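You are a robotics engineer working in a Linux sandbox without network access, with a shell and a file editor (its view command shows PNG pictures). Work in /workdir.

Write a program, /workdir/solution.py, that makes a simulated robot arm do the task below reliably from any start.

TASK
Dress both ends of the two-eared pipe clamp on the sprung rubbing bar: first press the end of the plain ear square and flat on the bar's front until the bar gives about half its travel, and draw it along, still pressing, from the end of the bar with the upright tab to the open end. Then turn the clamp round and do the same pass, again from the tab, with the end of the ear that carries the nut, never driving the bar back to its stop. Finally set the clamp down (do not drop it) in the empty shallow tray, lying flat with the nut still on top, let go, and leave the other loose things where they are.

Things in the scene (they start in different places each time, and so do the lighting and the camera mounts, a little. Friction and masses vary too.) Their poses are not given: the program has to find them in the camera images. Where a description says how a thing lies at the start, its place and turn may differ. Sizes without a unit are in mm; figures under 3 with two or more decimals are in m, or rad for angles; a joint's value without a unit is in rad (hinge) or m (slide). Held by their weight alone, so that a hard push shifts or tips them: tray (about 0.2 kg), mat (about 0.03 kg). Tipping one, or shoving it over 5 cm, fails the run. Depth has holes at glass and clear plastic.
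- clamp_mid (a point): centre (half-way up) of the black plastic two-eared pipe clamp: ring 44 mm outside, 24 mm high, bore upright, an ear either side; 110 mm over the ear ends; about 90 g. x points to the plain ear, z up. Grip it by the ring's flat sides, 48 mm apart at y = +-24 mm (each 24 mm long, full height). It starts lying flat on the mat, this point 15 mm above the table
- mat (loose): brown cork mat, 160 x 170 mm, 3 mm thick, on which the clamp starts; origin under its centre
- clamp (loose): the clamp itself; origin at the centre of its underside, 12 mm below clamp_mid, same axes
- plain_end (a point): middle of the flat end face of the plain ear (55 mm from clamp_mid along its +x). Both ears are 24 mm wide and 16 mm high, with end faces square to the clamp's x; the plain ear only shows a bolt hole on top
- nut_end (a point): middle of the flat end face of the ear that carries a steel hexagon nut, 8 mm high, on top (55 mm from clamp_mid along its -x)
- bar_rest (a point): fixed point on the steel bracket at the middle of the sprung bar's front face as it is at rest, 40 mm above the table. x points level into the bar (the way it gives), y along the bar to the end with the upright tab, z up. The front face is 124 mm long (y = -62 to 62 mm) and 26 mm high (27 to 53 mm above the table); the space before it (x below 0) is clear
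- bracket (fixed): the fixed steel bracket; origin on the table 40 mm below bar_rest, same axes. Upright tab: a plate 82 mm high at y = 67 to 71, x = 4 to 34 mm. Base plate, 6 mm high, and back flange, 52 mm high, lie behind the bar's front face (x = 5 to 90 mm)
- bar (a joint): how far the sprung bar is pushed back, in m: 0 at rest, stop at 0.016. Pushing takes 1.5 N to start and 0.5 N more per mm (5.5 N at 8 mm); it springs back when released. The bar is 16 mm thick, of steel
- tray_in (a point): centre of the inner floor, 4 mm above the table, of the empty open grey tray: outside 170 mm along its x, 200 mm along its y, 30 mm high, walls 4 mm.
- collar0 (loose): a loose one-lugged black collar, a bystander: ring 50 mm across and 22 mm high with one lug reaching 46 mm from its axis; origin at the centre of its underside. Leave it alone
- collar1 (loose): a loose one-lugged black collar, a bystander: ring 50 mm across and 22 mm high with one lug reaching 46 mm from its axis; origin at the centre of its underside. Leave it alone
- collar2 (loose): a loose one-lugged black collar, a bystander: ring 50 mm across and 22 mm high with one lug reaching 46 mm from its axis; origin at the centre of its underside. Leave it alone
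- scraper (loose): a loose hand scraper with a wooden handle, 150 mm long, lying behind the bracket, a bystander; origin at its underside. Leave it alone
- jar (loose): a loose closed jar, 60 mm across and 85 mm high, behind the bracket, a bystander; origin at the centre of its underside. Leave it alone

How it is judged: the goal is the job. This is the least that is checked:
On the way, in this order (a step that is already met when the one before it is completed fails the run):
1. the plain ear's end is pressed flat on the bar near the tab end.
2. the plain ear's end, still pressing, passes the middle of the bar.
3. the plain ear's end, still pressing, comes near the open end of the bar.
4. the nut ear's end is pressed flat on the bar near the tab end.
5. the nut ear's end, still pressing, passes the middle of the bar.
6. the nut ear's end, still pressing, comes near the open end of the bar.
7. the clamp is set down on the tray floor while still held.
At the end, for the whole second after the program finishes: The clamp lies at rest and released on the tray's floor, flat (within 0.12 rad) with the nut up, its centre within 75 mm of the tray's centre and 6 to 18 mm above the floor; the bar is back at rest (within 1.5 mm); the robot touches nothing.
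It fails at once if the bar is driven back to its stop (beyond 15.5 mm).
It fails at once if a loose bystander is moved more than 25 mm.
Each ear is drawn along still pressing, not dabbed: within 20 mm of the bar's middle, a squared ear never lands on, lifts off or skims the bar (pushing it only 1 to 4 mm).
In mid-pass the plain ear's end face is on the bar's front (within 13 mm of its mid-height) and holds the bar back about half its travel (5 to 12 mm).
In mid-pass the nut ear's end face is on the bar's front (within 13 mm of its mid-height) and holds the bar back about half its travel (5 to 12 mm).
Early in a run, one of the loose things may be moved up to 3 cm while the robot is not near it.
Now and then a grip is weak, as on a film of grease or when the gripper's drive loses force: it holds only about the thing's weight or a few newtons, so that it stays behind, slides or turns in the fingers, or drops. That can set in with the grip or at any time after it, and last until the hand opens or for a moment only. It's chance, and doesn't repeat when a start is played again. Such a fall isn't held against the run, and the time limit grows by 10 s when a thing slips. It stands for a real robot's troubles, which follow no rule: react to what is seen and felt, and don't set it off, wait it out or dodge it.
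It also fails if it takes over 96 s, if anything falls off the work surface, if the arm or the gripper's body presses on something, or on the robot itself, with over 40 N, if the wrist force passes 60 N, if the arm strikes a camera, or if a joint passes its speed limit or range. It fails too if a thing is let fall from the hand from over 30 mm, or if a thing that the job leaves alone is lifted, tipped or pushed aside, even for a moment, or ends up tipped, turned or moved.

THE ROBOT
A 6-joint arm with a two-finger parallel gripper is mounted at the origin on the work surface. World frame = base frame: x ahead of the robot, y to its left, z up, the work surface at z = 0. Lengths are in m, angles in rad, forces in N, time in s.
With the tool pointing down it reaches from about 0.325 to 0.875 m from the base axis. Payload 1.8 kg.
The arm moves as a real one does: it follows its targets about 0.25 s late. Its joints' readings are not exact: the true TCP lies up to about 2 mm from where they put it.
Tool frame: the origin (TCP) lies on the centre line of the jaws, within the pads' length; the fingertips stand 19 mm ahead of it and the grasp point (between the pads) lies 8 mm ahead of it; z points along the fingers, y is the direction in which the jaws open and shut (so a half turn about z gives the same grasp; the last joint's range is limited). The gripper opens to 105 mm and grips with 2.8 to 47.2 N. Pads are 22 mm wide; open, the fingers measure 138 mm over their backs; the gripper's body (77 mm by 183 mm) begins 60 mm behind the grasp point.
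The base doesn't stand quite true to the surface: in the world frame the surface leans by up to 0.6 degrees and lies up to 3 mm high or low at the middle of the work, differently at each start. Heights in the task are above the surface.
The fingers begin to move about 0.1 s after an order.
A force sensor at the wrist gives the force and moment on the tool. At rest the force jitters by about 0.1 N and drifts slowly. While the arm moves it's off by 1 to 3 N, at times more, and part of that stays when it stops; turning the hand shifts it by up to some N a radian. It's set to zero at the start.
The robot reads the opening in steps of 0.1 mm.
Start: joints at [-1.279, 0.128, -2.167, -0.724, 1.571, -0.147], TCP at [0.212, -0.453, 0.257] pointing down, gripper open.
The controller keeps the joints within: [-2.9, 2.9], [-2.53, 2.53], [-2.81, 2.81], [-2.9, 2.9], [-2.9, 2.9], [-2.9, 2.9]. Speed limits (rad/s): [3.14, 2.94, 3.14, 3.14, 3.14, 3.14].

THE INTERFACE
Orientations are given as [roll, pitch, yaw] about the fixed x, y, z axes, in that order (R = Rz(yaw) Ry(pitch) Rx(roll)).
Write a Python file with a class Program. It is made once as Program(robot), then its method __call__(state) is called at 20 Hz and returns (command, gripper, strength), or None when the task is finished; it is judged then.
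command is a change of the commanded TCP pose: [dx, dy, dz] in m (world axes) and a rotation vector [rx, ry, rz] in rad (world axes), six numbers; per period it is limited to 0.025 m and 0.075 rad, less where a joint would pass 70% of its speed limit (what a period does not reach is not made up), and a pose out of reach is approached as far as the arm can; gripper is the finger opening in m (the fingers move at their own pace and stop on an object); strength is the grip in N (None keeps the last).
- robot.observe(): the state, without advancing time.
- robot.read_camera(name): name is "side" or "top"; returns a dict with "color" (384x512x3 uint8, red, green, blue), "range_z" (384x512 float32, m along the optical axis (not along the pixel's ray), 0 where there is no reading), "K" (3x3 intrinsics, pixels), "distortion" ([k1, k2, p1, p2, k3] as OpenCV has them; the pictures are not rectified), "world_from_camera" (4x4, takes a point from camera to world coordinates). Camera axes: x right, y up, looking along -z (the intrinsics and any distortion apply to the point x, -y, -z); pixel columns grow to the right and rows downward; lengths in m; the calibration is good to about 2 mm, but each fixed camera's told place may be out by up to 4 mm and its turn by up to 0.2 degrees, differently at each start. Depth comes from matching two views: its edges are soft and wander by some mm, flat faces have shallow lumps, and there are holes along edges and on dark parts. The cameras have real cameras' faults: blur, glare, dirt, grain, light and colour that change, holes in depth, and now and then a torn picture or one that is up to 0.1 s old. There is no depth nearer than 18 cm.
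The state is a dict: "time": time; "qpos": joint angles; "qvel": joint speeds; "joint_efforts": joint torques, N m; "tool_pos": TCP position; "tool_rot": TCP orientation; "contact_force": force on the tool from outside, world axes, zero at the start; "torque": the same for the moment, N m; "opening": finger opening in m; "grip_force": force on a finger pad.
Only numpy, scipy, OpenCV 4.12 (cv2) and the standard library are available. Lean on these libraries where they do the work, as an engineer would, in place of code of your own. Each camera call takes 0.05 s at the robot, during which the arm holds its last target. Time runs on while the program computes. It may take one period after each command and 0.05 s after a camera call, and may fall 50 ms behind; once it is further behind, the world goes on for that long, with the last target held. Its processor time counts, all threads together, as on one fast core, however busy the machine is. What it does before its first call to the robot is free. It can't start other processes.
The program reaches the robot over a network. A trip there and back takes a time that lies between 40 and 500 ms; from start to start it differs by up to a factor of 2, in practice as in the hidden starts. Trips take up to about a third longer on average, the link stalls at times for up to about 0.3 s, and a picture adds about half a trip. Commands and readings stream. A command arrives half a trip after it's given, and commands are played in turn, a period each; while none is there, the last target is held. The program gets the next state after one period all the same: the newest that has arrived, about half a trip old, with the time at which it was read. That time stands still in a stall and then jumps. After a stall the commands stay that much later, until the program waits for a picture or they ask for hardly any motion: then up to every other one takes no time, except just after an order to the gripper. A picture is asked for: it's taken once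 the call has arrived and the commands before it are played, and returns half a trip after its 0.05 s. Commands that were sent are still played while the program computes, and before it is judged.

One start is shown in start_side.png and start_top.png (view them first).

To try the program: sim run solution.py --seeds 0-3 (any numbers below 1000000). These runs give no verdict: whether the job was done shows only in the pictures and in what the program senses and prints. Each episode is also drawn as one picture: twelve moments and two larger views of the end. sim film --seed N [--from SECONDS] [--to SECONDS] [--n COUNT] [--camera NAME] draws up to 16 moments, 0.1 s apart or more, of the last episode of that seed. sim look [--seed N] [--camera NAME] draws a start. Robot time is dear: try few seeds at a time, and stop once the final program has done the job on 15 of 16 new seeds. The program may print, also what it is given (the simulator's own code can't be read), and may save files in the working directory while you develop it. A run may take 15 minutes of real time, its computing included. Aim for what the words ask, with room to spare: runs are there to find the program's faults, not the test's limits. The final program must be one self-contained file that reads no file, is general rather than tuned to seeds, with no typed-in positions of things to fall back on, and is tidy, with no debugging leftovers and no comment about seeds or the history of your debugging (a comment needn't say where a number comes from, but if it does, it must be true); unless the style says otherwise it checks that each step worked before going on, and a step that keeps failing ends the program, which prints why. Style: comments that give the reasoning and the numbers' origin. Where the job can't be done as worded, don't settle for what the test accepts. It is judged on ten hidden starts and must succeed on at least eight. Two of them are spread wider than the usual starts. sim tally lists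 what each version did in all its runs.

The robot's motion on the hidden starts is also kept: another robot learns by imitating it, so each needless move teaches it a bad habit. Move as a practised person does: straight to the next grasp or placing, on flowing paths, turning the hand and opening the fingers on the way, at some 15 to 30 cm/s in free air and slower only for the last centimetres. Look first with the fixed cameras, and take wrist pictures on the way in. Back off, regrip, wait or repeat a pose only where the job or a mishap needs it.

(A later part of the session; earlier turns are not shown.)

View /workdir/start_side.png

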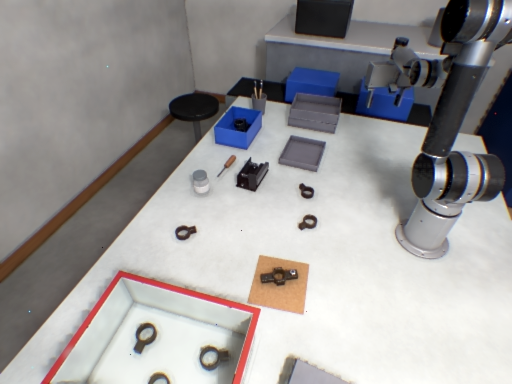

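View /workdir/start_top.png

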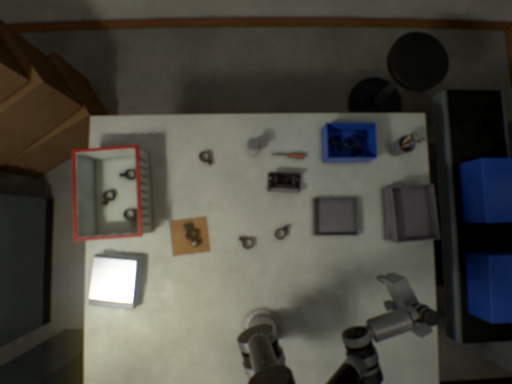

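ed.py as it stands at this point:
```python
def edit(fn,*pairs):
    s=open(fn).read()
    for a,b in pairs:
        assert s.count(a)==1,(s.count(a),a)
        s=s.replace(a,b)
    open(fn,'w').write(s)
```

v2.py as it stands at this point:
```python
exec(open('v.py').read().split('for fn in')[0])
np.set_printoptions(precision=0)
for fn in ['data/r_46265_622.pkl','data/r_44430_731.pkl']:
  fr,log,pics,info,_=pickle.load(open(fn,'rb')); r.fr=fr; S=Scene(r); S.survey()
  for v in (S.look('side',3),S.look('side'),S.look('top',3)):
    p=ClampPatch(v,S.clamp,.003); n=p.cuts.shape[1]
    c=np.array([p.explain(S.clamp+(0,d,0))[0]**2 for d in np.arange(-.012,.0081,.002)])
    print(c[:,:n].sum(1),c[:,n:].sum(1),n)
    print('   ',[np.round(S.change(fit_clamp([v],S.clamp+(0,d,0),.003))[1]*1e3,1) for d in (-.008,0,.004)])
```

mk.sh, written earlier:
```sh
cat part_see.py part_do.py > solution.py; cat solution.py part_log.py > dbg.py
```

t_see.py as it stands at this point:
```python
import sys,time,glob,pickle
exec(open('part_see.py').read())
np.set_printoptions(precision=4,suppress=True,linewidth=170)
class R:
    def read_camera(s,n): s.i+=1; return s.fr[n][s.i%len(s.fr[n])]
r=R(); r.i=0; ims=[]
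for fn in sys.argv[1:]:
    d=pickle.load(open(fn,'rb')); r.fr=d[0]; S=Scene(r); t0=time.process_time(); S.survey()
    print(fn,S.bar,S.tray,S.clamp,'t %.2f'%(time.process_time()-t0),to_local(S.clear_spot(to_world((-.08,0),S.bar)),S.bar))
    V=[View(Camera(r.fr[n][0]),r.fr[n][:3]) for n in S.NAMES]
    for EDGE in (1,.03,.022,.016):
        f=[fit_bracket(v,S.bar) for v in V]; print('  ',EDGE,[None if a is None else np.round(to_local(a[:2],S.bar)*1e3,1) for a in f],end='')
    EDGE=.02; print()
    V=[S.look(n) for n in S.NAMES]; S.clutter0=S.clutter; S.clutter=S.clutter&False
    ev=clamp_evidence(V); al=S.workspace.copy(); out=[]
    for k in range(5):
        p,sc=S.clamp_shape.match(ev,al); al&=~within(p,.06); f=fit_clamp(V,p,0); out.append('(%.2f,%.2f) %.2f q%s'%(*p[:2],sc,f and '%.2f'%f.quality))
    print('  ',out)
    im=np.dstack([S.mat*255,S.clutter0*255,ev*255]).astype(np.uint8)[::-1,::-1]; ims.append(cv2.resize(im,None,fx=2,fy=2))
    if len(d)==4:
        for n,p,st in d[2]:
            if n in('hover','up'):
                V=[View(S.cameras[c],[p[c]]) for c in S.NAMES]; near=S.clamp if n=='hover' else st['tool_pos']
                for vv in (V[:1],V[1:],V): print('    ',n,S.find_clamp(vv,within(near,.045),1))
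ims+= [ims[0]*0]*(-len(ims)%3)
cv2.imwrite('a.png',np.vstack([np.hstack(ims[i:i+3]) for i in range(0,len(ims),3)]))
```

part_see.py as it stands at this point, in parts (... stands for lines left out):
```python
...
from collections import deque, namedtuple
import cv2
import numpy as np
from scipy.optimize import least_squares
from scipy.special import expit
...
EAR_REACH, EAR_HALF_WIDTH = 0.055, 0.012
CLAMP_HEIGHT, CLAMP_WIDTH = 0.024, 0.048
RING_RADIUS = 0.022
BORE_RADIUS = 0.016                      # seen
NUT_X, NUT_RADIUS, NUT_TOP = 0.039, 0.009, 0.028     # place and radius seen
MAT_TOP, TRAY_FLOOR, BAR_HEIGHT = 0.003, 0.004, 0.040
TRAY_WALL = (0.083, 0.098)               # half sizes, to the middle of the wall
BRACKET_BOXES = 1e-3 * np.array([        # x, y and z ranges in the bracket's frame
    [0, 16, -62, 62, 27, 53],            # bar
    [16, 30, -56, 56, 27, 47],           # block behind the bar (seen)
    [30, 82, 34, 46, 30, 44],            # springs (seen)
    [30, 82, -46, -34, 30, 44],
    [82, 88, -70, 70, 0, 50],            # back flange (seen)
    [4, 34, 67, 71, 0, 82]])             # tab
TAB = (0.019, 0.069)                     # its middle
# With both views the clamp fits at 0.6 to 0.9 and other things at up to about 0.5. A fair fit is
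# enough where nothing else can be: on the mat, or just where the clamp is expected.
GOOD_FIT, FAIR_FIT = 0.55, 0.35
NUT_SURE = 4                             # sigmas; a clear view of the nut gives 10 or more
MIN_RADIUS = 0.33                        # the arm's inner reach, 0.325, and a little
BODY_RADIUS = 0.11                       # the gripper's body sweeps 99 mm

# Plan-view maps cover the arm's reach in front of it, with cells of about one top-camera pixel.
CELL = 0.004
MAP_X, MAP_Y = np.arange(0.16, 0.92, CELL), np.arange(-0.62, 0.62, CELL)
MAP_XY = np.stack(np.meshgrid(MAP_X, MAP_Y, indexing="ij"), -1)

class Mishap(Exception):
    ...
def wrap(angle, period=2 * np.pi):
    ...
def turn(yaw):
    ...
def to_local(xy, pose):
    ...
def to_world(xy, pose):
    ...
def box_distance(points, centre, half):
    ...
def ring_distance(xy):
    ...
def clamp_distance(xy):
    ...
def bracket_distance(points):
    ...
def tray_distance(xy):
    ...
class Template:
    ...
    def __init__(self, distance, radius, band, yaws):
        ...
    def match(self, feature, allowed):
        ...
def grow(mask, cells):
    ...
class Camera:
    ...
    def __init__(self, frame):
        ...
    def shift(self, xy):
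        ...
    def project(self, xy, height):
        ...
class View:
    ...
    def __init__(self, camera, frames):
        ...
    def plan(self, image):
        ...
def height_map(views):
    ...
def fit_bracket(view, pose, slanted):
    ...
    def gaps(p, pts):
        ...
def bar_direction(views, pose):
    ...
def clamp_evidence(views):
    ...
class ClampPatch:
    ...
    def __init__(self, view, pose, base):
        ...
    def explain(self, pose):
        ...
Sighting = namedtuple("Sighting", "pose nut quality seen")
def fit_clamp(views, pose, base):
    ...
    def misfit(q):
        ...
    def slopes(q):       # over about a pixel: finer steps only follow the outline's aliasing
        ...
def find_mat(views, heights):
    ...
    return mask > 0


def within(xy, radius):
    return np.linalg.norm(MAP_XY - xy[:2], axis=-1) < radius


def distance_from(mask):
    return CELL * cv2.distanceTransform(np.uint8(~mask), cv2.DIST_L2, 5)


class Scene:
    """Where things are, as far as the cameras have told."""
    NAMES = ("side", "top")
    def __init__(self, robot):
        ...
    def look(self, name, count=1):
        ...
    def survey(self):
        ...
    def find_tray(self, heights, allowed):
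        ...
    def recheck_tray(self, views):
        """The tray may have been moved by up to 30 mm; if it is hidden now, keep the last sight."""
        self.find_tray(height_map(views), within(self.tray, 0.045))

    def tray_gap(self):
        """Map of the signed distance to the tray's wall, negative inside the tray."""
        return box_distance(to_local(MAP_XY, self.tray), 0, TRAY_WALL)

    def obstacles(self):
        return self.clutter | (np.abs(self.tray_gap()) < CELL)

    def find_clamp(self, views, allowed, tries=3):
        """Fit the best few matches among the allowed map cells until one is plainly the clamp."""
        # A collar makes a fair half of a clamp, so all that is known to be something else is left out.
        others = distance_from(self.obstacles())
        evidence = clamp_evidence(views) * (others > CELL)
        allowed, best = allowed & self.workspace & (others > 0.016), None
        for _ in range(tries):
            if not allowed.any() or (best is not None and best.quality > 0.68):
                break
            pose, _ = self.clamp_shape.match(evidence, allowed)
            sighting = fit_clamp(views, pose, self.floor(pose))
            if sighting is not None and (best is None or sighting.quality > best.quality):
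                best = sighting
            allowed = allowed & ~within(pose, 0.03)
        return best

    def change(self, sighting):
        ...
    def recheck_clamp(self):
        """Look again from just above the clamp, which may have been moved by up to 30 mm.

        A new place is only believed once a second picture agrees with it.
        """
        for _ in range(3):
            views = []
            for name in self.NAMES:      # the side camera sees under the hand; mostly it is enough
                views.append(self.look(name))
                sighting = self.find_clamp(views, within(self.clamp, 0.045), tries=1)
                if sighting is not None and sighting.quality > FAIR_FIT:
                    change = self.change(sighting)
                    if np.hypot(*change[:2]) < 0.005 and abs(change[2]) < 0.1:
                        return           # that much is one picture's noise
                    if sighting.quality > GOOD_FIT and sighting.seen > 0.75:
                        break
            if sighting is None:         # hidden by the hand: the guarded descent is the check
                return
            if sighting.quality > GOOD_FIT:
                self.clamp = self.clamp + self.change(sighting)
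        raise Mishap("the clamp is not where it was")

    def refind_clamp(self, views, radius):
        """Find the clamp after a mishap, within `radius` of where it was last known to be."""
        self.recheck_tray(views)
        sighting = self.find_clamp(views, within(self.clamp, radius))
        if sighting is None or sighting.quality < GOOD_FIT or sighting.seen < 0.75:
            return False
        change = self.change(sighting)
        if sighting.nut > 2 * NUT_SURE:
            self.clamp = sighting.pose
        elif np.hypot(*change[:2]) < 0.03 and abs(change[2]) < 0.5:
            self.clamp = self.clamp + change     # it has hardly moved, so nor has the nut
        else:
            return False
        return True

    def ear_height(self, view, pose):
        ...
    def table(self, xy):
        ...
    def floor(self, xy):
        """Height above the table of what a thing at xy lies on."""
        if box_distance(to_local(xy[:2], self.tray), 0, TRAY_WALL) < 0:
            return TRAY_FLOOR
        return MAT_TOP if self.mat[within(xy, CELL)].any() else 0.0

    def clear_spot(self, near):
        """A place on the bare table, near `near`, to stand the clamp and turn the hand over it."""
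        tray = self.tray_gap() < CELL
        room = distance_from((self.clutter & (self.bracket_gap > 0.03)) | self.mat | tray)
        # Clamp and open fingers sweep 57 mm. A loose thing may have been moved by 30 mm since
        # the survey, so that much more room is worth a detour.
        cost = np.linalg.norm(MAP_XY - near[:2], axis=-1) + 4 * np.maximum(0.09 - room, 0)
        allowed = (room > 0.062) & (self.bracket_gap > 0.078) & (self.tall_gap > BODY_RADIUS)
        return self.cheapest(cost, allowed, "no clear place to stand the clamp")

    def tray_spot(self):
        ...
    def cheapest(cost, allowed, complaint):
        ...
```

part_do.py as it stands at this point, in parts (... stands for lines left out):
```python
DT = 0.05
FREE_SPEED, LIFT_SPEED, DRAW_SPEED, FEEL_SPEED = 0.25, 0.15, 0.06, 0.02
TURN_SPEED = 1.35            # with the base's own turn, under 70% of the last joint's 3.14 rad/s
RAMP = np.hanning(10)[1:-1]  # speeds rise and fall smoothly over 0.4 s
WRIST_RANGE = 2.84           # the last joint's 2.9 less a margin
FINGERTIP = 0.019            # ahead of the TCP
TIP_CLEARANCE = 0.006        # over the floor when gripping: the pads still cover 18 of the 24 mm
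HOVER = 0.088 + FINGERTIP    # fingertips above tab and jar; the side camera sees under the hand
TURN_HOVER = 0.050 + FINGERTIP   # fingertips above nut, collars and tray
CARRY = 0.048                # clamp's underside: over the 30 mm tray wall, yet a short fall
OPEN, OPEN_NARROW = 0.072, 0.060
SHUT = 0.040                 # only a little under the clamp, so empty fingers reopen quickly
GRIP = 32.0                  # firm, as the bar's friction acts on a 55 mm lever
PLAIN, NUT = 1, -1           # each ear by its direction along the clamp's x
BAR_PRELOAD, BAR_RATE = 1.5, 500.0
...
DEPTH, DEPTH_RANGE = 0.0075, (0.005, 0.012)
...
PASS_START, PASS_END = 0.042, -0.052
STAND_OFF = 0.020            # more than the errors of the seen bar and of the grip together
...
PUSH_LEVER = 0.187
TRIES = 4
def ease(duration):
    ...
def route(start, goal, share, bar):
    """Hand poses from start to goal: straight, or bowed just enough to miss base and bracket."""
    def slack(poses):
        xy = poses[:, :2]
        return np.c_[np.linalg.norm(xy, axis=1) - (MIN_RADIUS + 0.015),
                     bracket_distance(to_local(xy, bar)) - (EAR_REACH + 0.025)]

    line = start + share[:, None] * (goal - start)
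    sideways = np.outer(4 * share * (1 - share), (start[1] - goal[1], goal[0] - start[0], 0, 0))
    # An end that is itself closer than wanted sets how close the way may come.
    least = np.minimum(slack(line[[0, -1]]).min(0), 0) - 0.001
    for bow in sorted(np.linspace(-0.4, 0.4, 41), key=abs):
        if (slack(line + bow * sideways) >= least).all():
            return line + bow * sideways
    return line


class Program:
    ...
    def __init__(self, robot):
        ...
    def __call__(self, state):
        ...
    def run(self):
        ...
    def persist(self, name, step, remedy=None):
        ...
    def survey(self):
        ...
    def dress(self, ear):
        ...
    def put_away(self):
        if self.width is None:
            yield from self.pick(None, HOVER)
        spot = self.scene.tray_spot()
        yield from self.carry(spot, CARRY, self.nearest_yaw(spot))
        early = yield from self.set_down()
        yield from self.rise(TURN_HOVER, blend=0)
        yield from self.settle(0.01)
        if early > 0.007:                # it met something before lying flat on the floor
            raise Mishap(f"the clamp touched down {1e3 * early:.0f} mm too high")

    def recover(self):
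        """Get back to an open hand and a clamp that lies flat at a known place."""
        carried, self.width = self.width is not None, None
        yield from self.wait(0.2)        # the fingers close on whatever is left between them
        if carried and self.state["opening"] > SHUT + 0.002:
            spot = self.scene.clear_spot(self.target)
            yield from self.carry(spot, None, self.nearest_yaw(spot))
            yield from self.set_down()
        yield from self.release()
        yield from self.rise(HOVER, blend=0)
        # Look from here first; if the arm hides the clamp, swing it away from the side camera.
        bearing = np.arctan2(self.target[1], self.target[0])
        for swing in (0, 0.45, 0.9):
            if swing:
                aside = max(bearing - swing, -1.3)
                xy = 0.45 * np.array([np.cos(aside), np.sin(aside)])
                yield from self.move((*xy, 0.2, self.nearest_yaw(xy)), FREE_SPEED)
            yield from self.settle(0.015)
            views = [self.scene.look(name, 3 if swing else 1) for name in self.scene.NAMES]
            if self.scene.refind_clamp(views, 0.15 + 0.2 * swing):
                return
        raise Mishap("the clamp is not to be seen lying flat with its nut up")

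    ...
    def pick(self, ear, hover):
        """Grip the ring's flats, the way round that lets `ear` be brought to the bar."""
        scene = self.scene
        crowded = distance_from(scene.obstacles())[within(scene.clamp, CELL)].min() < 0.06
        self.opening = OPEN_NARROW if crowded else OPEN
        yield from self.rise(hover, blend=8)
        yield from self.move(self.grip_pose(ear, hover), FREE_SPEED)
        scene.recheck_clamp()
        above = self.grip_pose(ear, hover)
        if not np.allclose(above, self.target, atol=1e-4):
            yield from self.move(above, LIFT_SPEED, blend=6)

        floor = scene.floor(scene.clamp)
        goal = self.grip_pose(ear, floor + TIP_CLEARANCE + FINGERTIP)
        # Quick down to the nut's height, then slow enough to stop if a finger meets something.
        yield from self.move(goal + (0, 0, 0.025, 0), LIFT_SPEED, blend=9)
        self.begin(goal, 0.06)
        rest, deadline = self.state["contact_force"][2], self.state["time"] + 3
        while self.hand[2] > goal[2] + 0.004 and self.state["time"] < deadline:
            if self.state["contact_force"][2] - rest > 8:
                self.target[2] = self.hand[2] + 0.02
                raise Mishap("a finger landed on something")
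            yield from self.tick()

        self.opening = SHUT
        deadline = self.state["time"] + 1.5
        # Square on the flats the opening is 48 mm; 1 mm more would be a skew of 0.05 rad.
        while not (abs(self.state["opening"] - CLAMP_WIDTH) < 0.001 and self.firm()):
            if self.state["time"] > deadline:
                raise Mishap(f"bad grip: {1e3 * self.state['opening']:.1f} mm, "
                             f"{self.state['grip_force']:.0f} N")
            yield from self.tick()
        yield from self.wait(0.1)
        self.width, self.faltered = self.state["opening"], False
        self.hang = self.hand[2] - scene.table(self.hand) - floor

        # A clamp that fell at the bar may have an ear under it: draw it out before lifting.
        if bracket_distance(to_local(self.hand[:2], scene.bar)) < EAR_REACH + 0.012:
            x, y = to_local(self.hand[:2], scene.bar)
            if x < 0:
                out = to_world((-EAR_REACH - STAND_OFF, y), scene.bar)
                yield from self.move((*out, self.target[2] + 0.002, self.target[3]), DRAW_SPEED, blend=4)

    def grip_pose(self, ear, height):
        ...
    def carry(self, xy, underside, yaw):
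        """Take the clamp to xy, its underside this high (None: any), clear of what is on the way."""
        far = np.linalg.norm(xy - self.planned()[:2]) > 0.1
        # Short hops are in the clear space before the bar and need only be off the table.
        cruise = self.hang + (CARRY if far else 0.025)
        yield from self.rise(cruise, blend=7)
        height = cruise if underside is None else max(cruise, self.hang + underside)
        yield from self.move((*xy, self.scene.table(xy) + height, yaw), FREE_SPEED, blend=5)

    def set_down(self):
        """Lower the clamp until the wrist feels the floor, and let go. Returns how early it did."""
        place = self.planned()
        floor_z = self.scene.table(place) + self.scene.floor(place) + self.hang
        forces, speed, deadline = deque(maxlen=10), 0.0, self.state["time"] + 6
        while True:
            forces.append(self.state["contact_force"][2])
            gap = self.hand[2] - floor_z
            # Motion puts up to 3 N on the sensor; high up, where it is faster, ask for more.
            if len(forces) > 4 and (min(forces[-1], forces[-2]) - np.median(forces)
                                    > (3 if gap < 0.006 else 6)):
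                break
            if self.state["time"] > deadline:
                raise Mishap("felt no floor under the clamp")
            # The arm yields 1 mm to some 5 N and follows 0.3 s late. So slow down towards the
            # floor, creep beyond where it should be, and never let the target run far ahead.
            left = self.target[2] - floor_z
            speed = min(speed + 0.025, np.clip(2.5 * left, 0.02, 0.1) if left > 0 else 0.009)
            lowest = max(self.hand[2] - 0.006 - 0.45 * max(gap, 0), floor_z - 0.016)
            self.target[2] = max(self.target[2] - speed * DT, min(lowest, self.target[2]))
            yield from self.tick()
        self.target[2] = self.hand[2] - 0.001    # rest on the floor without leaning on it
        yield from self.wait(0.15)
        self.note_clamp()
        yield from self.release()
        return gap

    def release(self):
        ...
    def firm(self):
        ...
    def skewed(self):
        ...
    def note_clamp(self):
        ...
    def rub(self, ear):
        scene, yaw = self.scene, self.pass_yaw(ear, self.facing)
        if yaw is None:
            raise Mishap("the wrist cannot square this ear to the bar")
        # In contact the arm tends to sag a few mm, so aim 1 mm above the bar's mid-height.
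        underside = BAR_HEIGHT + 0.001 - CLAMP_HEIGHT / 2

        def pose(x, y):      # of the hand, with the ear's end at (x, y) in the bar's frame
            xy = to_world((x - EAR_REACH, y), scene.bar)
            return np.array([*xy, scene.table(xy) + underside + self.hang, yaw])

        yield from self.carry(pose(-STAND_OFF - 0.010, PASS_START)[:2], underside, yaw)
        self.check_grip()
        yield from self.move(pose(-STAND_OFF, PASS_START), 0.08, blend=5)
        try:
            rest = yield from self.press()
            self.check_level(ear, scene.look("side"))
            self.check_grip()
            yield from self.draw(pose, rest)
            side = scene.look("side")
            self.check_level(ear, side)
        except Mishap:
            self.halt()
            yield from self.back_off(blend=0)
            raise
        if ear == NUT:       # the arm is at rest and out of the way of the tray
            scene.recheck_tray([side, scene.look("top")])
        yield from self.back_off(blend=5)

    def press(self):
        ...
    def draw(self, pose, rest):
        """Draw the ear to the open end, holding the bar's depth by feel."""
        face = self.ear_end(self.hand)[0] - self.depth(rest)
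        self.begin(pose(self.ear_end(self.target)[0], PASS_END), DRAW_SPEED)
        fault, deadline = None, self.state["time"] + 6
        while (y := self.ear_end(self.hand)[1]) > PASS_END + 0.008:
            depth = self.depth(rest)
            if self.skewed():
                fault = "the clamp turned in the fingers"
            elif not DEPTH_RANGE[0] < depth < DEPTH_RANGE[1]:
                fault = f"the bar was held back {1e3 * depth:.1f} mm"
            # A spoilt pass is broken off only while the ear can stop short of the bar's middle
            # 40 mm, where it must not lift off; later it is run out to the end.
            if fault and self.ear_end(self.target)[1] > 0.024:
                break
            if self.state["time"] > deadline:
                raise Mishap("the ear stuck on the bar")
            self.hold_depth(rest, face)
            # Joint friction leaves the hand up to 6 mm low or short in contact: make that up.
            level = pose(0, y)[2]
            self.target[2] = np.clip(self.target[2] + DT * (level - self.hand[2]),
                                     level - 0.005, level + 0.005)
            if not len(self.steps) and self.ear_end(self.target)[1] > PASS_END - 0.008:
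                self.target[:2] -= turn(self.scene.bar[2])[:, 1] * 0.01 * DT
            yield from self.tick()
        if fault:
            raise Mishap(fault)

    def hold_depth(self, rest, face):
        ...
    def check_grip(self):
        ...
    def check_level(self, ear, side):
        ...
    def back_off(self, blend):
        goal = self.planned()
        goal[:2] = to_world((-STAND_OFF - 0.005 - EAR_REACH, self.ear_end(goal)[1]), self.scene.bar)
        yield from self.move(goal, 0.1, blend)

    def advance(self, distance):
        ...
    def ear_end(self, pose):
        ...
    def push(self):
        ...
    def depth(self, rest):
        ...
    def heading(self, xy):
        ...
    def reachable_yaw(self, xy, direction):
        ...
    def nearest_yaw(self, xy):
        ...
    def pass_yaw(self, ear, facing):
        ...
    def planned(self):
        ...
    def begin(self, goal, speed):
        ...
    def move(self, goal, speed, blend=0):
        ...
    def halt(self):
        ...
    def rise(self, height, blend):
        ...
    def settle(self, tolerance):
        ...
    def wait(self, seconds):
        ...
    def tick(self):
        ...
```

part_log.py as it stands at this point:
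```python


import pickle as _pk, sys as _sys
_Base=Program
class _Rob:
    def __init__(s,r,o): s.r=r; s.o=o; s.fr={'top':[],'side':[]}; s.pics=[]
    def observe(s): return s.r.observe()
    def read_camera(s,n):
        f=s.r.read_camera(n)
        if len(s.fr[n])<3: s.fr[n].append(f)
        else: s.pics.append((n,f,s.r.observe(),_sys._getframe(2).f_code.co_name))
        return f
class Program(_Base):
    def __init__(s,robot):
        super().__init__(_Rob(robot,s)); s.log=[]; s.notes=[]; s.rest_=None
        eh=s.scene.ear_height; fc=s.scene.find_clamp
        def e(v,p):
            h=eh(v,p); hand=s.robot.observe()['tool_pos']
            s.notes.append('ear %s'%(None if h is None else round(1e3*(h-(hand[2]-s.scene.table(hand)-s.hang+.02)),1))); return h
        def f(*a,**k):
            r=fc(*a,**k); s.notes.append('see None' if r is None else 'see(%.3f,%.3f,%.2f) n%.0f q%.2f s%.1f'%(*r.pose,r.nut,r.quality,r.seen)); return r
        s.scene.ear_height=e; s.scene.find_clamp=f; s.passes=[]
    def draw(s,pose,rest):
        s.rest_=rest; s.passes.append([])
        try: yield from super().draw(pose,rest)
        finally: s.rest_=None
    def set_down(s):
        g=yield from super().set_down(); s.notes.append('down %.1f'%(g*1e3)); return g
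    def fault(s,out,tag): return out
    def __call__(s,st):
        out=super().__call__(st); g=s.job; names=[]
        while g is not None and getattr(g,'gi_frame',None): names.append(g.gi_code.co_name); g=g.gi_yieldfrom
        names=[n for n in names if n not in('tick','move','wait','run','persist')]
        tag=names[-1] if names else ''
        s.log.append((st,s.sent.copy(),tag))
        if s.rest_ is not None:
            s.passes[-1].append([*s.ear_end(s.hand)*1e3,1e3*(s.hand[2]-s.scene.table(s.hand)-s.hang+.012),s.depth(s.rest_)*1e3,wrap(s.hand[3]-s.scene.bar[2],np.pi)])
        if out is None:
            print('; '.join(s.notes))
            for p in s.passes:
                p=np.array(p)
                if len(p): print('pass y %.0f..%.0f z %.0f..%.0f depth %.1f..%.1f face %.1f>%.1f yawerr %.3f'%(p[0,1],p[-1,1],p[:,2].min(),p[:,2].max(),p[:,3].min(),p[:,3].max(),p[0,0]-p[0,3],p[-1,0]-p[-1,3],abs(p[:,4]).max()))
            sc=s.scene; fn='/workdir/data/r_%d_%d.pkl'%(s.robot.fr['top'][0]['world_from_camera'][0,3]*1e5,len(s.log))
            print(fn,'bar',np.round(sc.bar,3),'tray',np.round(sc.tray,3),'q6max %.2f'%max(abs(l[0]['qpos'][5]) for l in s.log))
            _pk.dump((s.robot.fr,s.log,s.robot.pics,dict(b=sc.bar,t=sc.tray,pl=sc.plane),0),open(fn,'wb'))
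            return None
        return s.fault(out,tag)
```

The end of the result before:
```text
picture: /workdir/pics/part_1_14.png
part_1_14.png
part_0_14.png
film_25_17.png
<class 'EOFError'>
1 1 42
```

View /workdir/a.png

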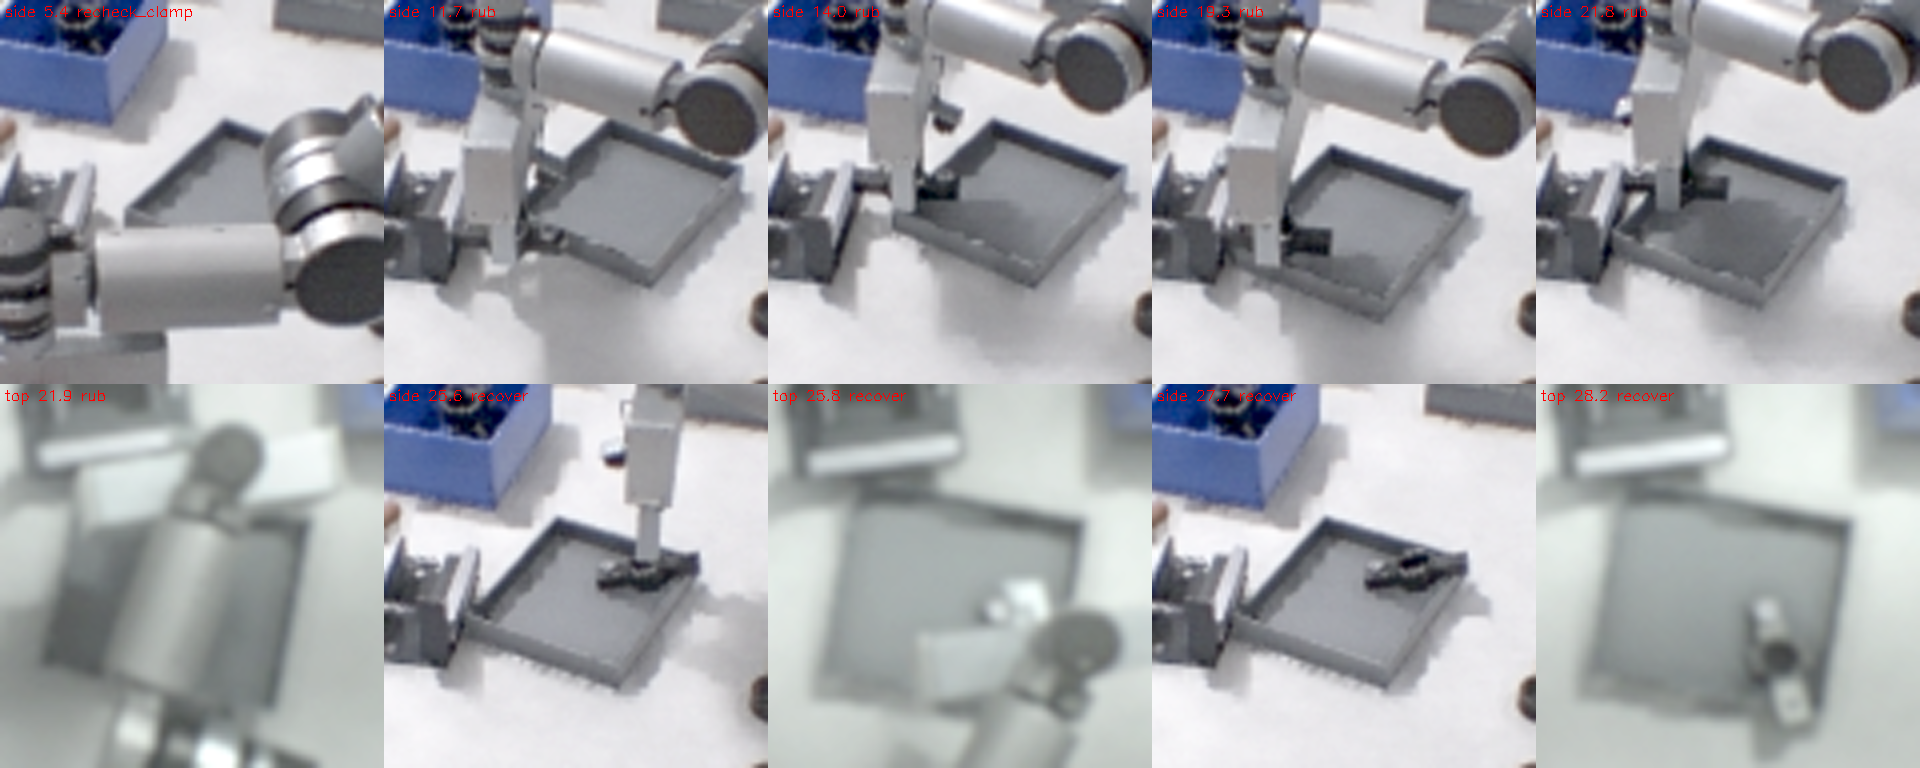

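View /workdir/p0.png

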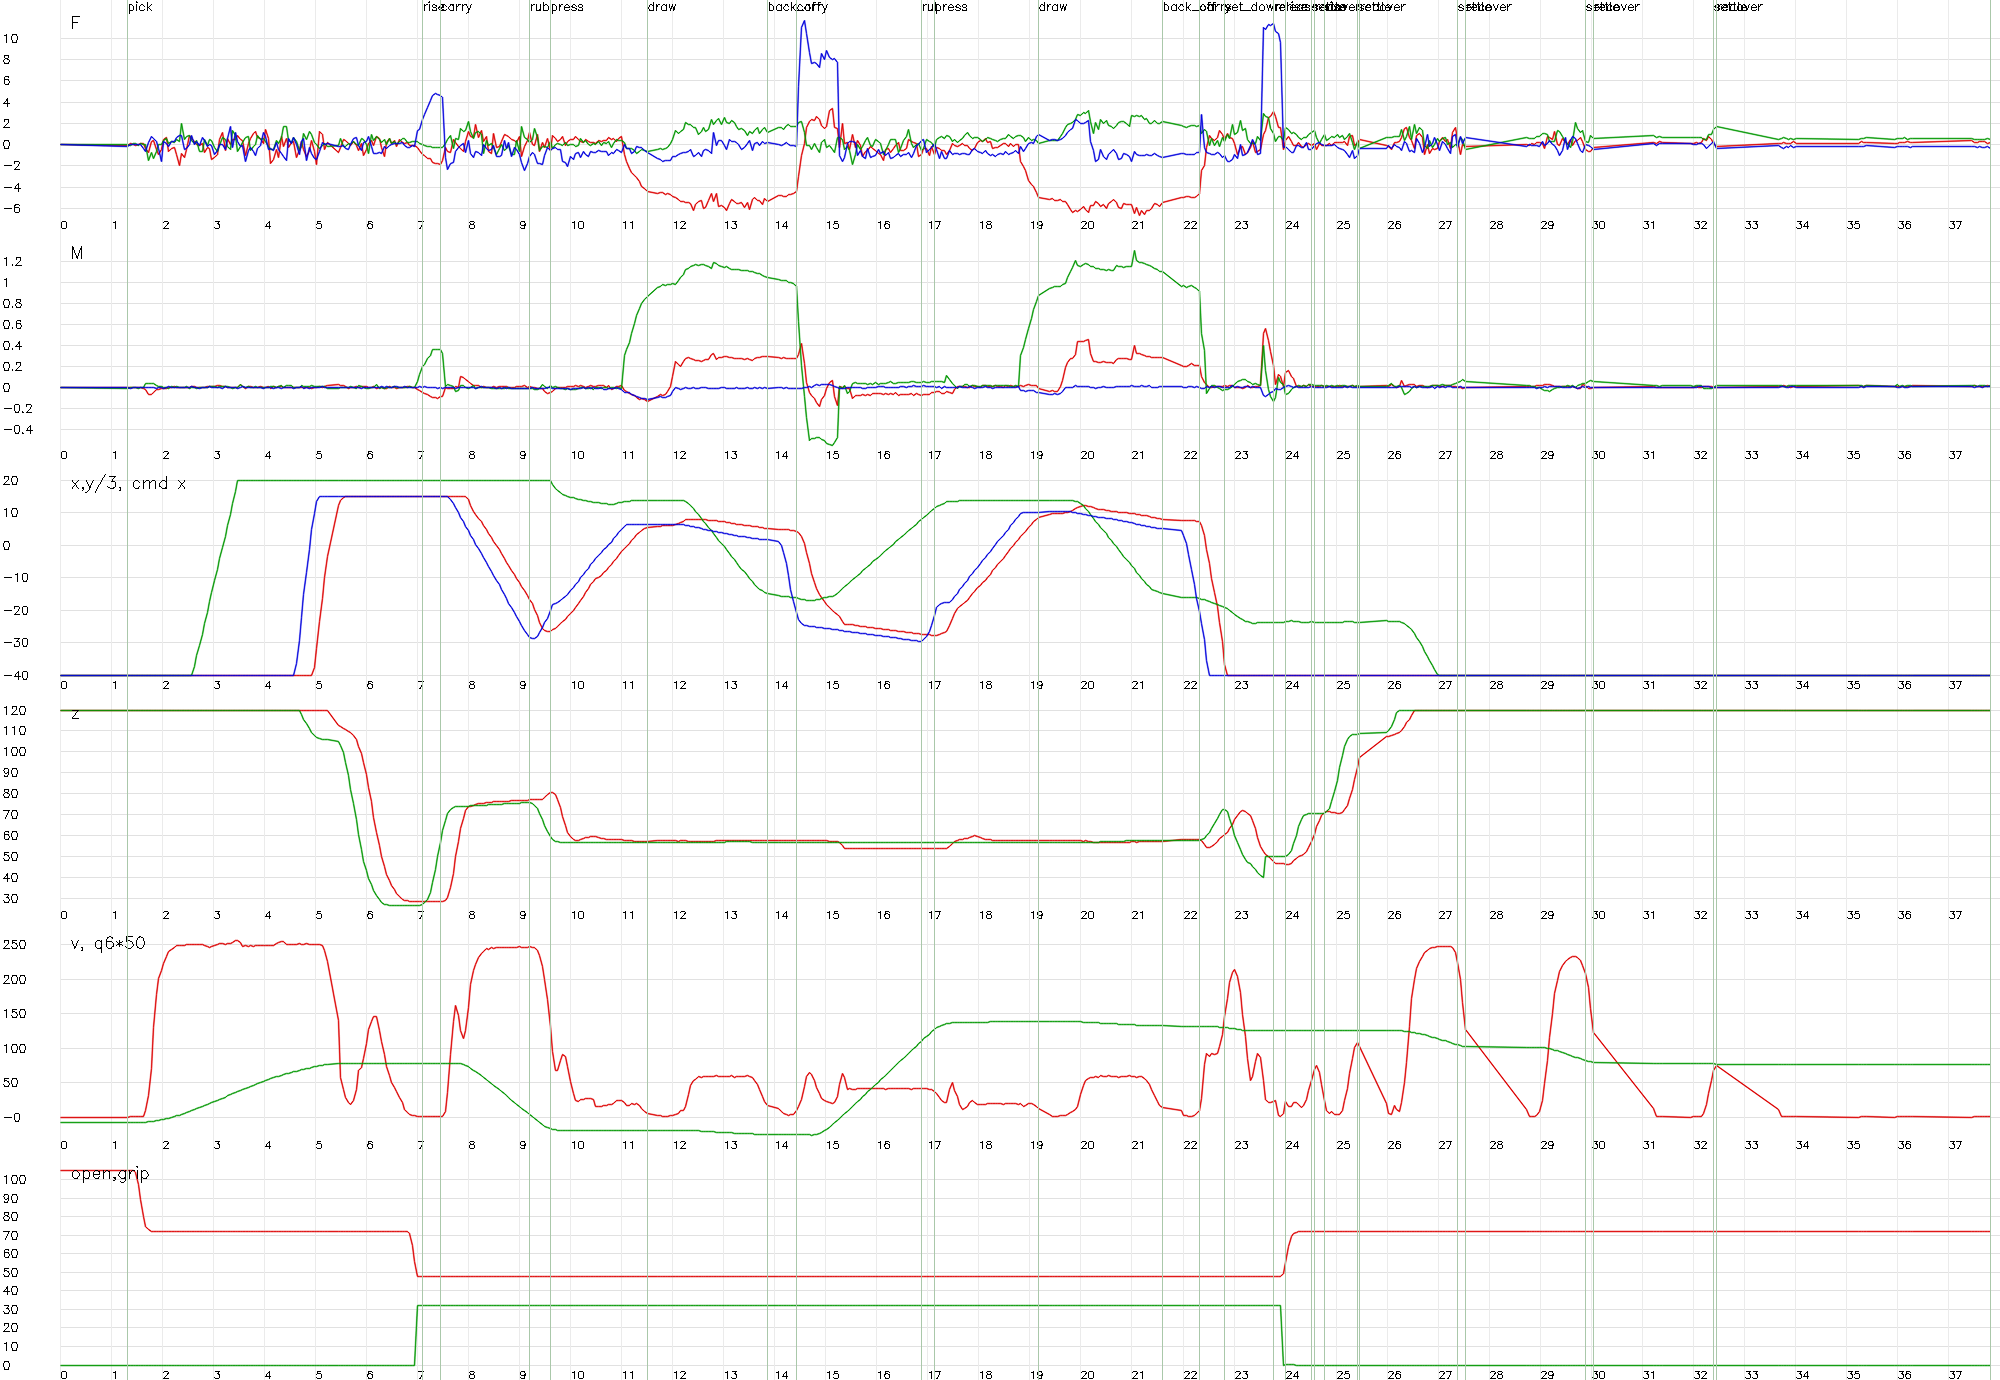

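```bash
cd /workdir; python3 - <<'E'
from ed import edit
edit('part_see.py',
('''        """The tray may have been moved by up to 30 mm; if it is hidden now, keep the last sight."""
        self.find_tray(height_map(views), within(self.tray, 0.045))
''','''        """The tray is loose and may have been moved; if it is hidden now, keep the last sight."""
        self.find_tray(height_map(views), within(self.tray, 0.1))
'''),
('''    def find_clamp(self''','''    def room(self):
        """Map of the distance to the tray or the nearest thing standing clear of the bracket."""
        return distance_from((self.clutter & (self.bracket_gap > 0.03)) | (self.tray_gap() < CELL))

    def find_clamp(self'''),
('''        tray = self.tray_gap() < CELL
        room = distance_from((self.clutter & (self.bracket_gap > 0.03)) | self.mat | tray)
        # Clamp and open fingers sweep 57 mm. A loose thing may have been moved by 30 mm since
        # the survey, so that much more room is worth a detour.
        cost = np.linalg.norm(MAP_XY - near[:2], axis=-1) + 4 * np.maximum(0.09 - room, 0)
        allowed = (room > 0.062) &''','''        room = np.minimum(self.room(), distance_from(self.mat))
        cost = np.linalg.norm(MAP_XY - near[:2], axis=-1) + 4 * np.maximum(AMPLE_ROOM - room, 0)
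        allowed = (room > SWEEP + 0.005) &'''),
("BODY_RADIUS = 0.11 ","SWEEP = 0.057                            # radius swept by the clamp, or by the open fingers\nAMPLE_ROOM = SWEEP + 0.033               # still enough if a loose thing has been moved by 30 mm\nBODY_RADIUS = 0.11 "),
('''def distance_from(mask):''','''def least_along(values, start, end):
    """The smallest value of a map on the line between two places."""
    cells = np.rint((np.linspace(start[:2], end[:2], 40) - MAP_XY[0, 0]) / CELL).astype(int)
    return values[tuple(np.clip(cells, 0, np.array(values.shape) - 1).T)].min()


def value_at(values, xy):
    return least_along(values, xy, xy)


def distance_from(mask):'''),
("MAT_TOP if self.mat[within(xy, CELL)].any() else","MAT_TOP if value_at(self.mat, xy) else"),
("        if box_distance(to_local(xy[:2], self.tray), 0, TRAY_WALL) < 0:","        if box_distance(to_local(xy[:2], self.tray), 0, TRAY_WALL) < 0:"),
("GOOD_FIT, FAIR_FIT = 0.55, 0.35","GOOD_FIT, FAIR_FIT = 0.5, 0.35"),
('''# With both views the clamp fits at 0.6 to 0.9 and other things at up to about 0.5. A fair fit is
# enough where nothing else can be: on the mat, or just where the clamp is expected.''','''# The clamp fits at 0.6 to 0.9 (about 0.5 on the dark tray), other things mostly at 0.2 to 0.45. A
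# fair fit is enough where nothing else can be: on the mat, or just where the clamp is expected.'''),
("< 0.005 and abs(change[2]) < 0.1:","< 0.007 and abs(change[2]) < 0.1:"),
("return           # that much is one picture's noise","return           # within one picture's error, and the fingers' room"),
('''    def refind_clamp(self, views, radius):
        """Find the clamp after a mishap, within `radius` of where it was last known to be."""''','''    def refind_clamp(self, views, radius, least_fit):
        """Find the clamp after a mishap, within `radius` of where it was last known to be."""'''),
("sighting.quality < GOOD_FIT or sighting.seen < 0.75:\n            return False","sighting.quality < least_fit or sighting.seen < 0.75:\n            return False"),
)
edit('part_do.py',
('''    for bow in sorted(np.linspace(-0.4, 0.4, 41), key=abs):
        if (slack(line + bow * sideways) >= least).all():
            return line + bow * sideways
    return line
''','''    best, best_margin = line, -np.inf
    for bow in sorted(np.linspace(-0.6, 0.6, 61), key=abs):
        margin = (slack(line + bow * sideways) - least).min()
        if margin > best_margin:
            best, best_margin = line + bow * sideways, margin
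        if margin >= 0:
            break
    return best
'''),
('''        early = yield from self.set_down()
        yield from self.rise(TURN_HOVER, blend=0)
        yield from self.settle(0.01)
        if early > 0.007:                # it met something before lying flat on the floor
            raise Mishap(f"the clamp touched down {1e3 * early:.0f} mm too high")
''','''        flat = yield from self.set_down()
        yield from self.rise(TURN_HOVER, blend=0)
        yield from self.settle(0.01)
        if not flat:
            raise Mishap("the clamp hung crooked when it was set down")
'''),
('''self.nearest_yaw(spot))
            yield from self.set_down()''','''self.nearest_yaw(spot))
            yield from self.set_down(crooked=True)'''),
('''            if self.scene.refind_clamp(views, 0.15 + 0.2 * swing):''','''            least_fit = GOOD_FIT if swing < 0.9 else FAIR_FIT     # the last look takes what there is
            if self.scene.refind_clamp(views, 0.15 + 0.2 * swing, least_fit):'''),
("distance_from(scene.obstacles())[within(scene.clamp, CELL)].min() < 0.06","value_at(distance_from(scene.obstacles()), scene.clamp) < SWEEP"),
('''        goal = self.grip_pose(ear, floor + TIP_CLEARANCE + FINGERTIP)
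''','''        # The gripper's body comes down to about the top of tab and jar: beside them, grip higher.
        higher = 0.006 * (value_at(scene.tall_gap, scene.clamp) < BODY_RADIUS - 0.01)
        goal = self.grip_pose(ear, floor + TIP_CLEARANCE + higher + FINGERTIP)
'''),
('''        far = np.linalg.norm(xy - self.planned()[:2]) > 0.1
        # Short hops are in the clear space before the bar and need only be off the table.
        cruise = self.hang + (CARRY if far else 0.025)
''','''        start = self.planned()
        hop = np.linalg.norm(xy - start[:2]) < 0.1 and least_along(self.scene.room(), start, xy) > AMPLE_ROOM
        cruise = self.hang + (0.025 if hop else CARRY)   # a hop over bare table can stay low
'''),
('''    def set_down(self):
        """Lower the clamp until the wrist feels the floor, and let go. Returns how early it did."""''','''    def set_down(self, crooked=False):
        """Lower the clamp until the wrist feels the floor, and let go. Tells whether it lay flat."""'''),
('''        self.target[2] = self.hand[2] - 0.001    # rest''','''        flat = gap < 0.007               # the floor's height is known to about 2 mm
        if not (flat or crooked or self.faltered):
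            self.target[2] = self.hand[2] + 0.005
            raise Mishap(f"something is under the clamp, {1e3 * gap:.0f} mm above the floor")
        self.target[2] = self.hand[2] - 0.001    # rest'''),
("        return gap\n","        return flat\n"),
('''        # In contact the arm tends to sag a few mm, so aim 1 mm above the bar's mid-height.
        underside = BAR_HEIGHT + 0.001 - CLAMP_HEIGHT / 2
''','''        # In contact the arm sags by up to 5 mm, so aim a little above the bar's mid-height. If the
        # tray reaches under the pass, ride higher still (13 mm are allowed) to clear its wall.
        ends = [to_world((-EAR_REACH - 0.01, y), scene.bar) for y in (PASS_START, PASS_END)]
        above = 0.008 if least_along(scene.tray_gap(), *ends) < AMPLE_ROOM else 0.003
        underside = BAR_HEIGHT + above - CLAMP_HEIGHT / 2
'''),
('''        if ear == NUT:       # the arm is at rest and out of the way of the tray
            scene.recheck_tray([side, scene.look("top")])
''','''        # The arm is at rest anyway. The top camera is added when the tray is the next stop.
        scene.recheck_tray([side, scene.look("top")] if ear == NUT else [side])
'''),
("self.target[2] + DT * (level - self.hand[2]),","self.target[2] + 1.8 * DT * (level - self.hand[2]),"),
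('''        yield from self.move(goal, 0.1, blend)''','''        goal[2] += 0.004     # the hand dips by about that as it reverses
        yield from self.move(goal, 0.1, blend)'''),
)
edit('part_log.py',("        else: s.pics.append","        elif len(s.pics)<30: s.pics.append"),
('''    def set_down(s):
        g=yield from super().set_down(); s.notes.append('down %.1f'%(g*1e3)); return g''','''    def set_down(s,**k):
        g=yield from super().set_down(**k); s.notes.append('down %.1f %s'%((s.hand[2]-s.scene.table(s.hand)-s.scene.floor(s.hand)-s.hang)*1e3,g)); return g'''))
E
sh mk.sh; cat > v2.py <<'E'
exec(open('v.py').read().split('for fn in')[0])
np.set_printoptions(precision=3)
for fn in sorted(glob.glob('data/r_*')):
  fr,log,pics,info,_=pickle.load(open(fn,'rb')); r.fr=fr; S=Scene(r); S.survey(); t0=S.tray.copy(); out=[]
  for n,f,st,who in pics:
    if who=='rub' and n=='side':
        v=View(S.cameras['side'],[f]); H=height_map([v]); p,sc=S.tray_shape.match(np.clip(H/.018,0,1)*~grow(H>.045,3),within(t0,.1)); out.append('%d,%d,%.1f:%.2f'%(*(p-t0)[:2]*1e3,wrap(p[2]-t0[2],np.pi),sc))
  print(fn,t0,'final',None if 't' not in info else np.round((info['t']-t0)[:2]*1e3),out)
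  if '47744' in fn:
    rec=[p for p in pics if p[3]=='recover']
    for V in ([View(S.cameras[p[0]],[p[1]]) for p in rec[:2]],[View(S.cameras['side'],[p[1] for p in rec[2:5]]),View(S.cameras['top'],[p[1] for p in rec[5:8]])]):
        S.recheck_tray(V); print(S.tray,S.find_clamp(V,within(np.array([.536,-.192]),.2)))
E
python3 v2.py
```

```text
data/r_44430_731.pkl [0.508 0.244 2.967] final [-12.  -8.] ['-12,-8,0.1:0.57', '-12,-12,0.0:0.62', '-12,-12,0.1:0.51', '-12,-12,0.1:0.61']
data/r_45488_752.pkl [ 0.6   -0.308  0.   ] final [-4. 28.] ['80,56,-1.5:0.12', '-4,36,0.0:0.19', '80,56,0.0:0.10', '-4,60,0.0:0.17']
data/r_45571_579.pkl [ 0.432 -0.276  0.175] final [20. 16.] ['24,12,0.1:0.15', '20,12,0.0:0.16', '12,24,-1.4:0.14', '32,32,-1.5:0.18']
data/r_46014_558.pkl [0.524 0.288 2.967] final [16.  8.] ['16,4,0.0:0.54', '16,4,0.0:0.65', '16,4,0.0:0.55', '16,4,0.0:0.63']
data/r_46174_600.pkl [ 0.372 -0.312  2.967] final [-28.  12.] ['-24,4,0.0:0.25', '-24,8,0.0:0.33', '-24,8,0.1:0.28', '-24,8,0.0:0.32']
data/r_46265_1096.pkl [0.352 0.296 0.   ] final [20. -4.] ['20,-12,0.0:0.58', '24,-12,0.0:0.59', '24,-12,0.0:0.58', '20,-12,0.0:0.58']
data/r_46265_622.pkl [0.352 0.296 0.   ] final [20. -8.] ['24,-12,0.0:0.57', '20,-12,0.0:0.57', '24,-12,0.0:0.56', '20,-12,0.0:0.56']
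data/r_46429_599.pkl [0.376 0.344 0.   ] final [-12.   8.] ['-12,4,0.0:0.55', '-12,4,0.0:0.59', '-12,4,0.0:0.55', '-12,4,0.0:0.57']
data/r_46580_744.pkl [0.604 0.32  0.087] final [ -8. -20.] ['-8,-24,0.0:0.57', '-8,-24,0.0:0.63', '-8,-24,0.0:0.57', '-8,-24,0.0:0.64']
data/r_46784_718.pkl [0.516 0.276 2.88 ] final [  4. -16.] ['4,-24,0.0:0.67', '4,-24,0.0:0.67', '4,-24,0.0:0.67', '4,-24,0.0:0.67']
data/r_46884_482.pkl [ 0.38  -0.328  2.88 ] final [20.  8.] ['24,4,0.0:0.34', '24,4,0.0:0.46', '24,0,0.0:0.28', '20,0,0.0:0.44']
data/r_47744_567.pkl [ 0.536 -0.192  2.88 ] final None ['24,-4,0.0:0.33', '24,-12,0.0:0.30', '48,56,0.1:0.27', '60,36,0.1:0.34']
[ 0.592 -0.156  2.967] Sighting(pose=array([ 0.541, -0.205,  3.522]), nut=np.float64(0.7786413731457471), quality=np.float64(0.5475298196161562), seen=np.float64(0.898989898989899))
[ 0.592 -0.156  2.967] Sighting(pose=array([ 0.538, -0.203,  0.274]), nut=np.float64(26.531615661965233), quality=np.float64(0.39516009025108856), seen=np.float64(0.8809523809523809))
data/r_48776_617.pkl [ 0.536 -0.412  2.967] final [16.  4.] ['16,0,0.1:0.34', '12,0,0.1:0.17', '16,0,0.1:0.37', '12,0,0.0:0.17']
data/r_48807_633.pkl [ 0.528 -0.288  0.087] final [  0. -12.] ['0,-12,0.0:0.12', '-80,-24,-0.2:0.11', '-12,-16,-0.2:0.14', '-76,-24,0.0:0.09']
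data/r_49296_599.pkl [0.456 0.216 0.175] final [ -4. -28.] ['-4,-36,0.0:0.45', '-4,-36,0.0:0.57', '-4,-32,0.0:0.42', '-4,-36,0.0:0.55']
data/r_49654_1060.pkl [0.56  0.344 3.054] final [  4. -24.] ['8,-28,0.0:0.63', '8,-28,0.0:0.62', '8,-28,0.0:0.64', '8,-28,0.0:0.64', '8,-28,0.0:0.63', '8,-28,0.0:0.64']
data/r_49816_773.pkl [ 0.432 -0.228  0.175] final [24.  0.] ['28,-4,0.1:0.20', '24,0,0.1:0.30', '28,0,0.1:0.21', '28,-8,0.1:0.19', '24,-4,0.1:0.30']
```

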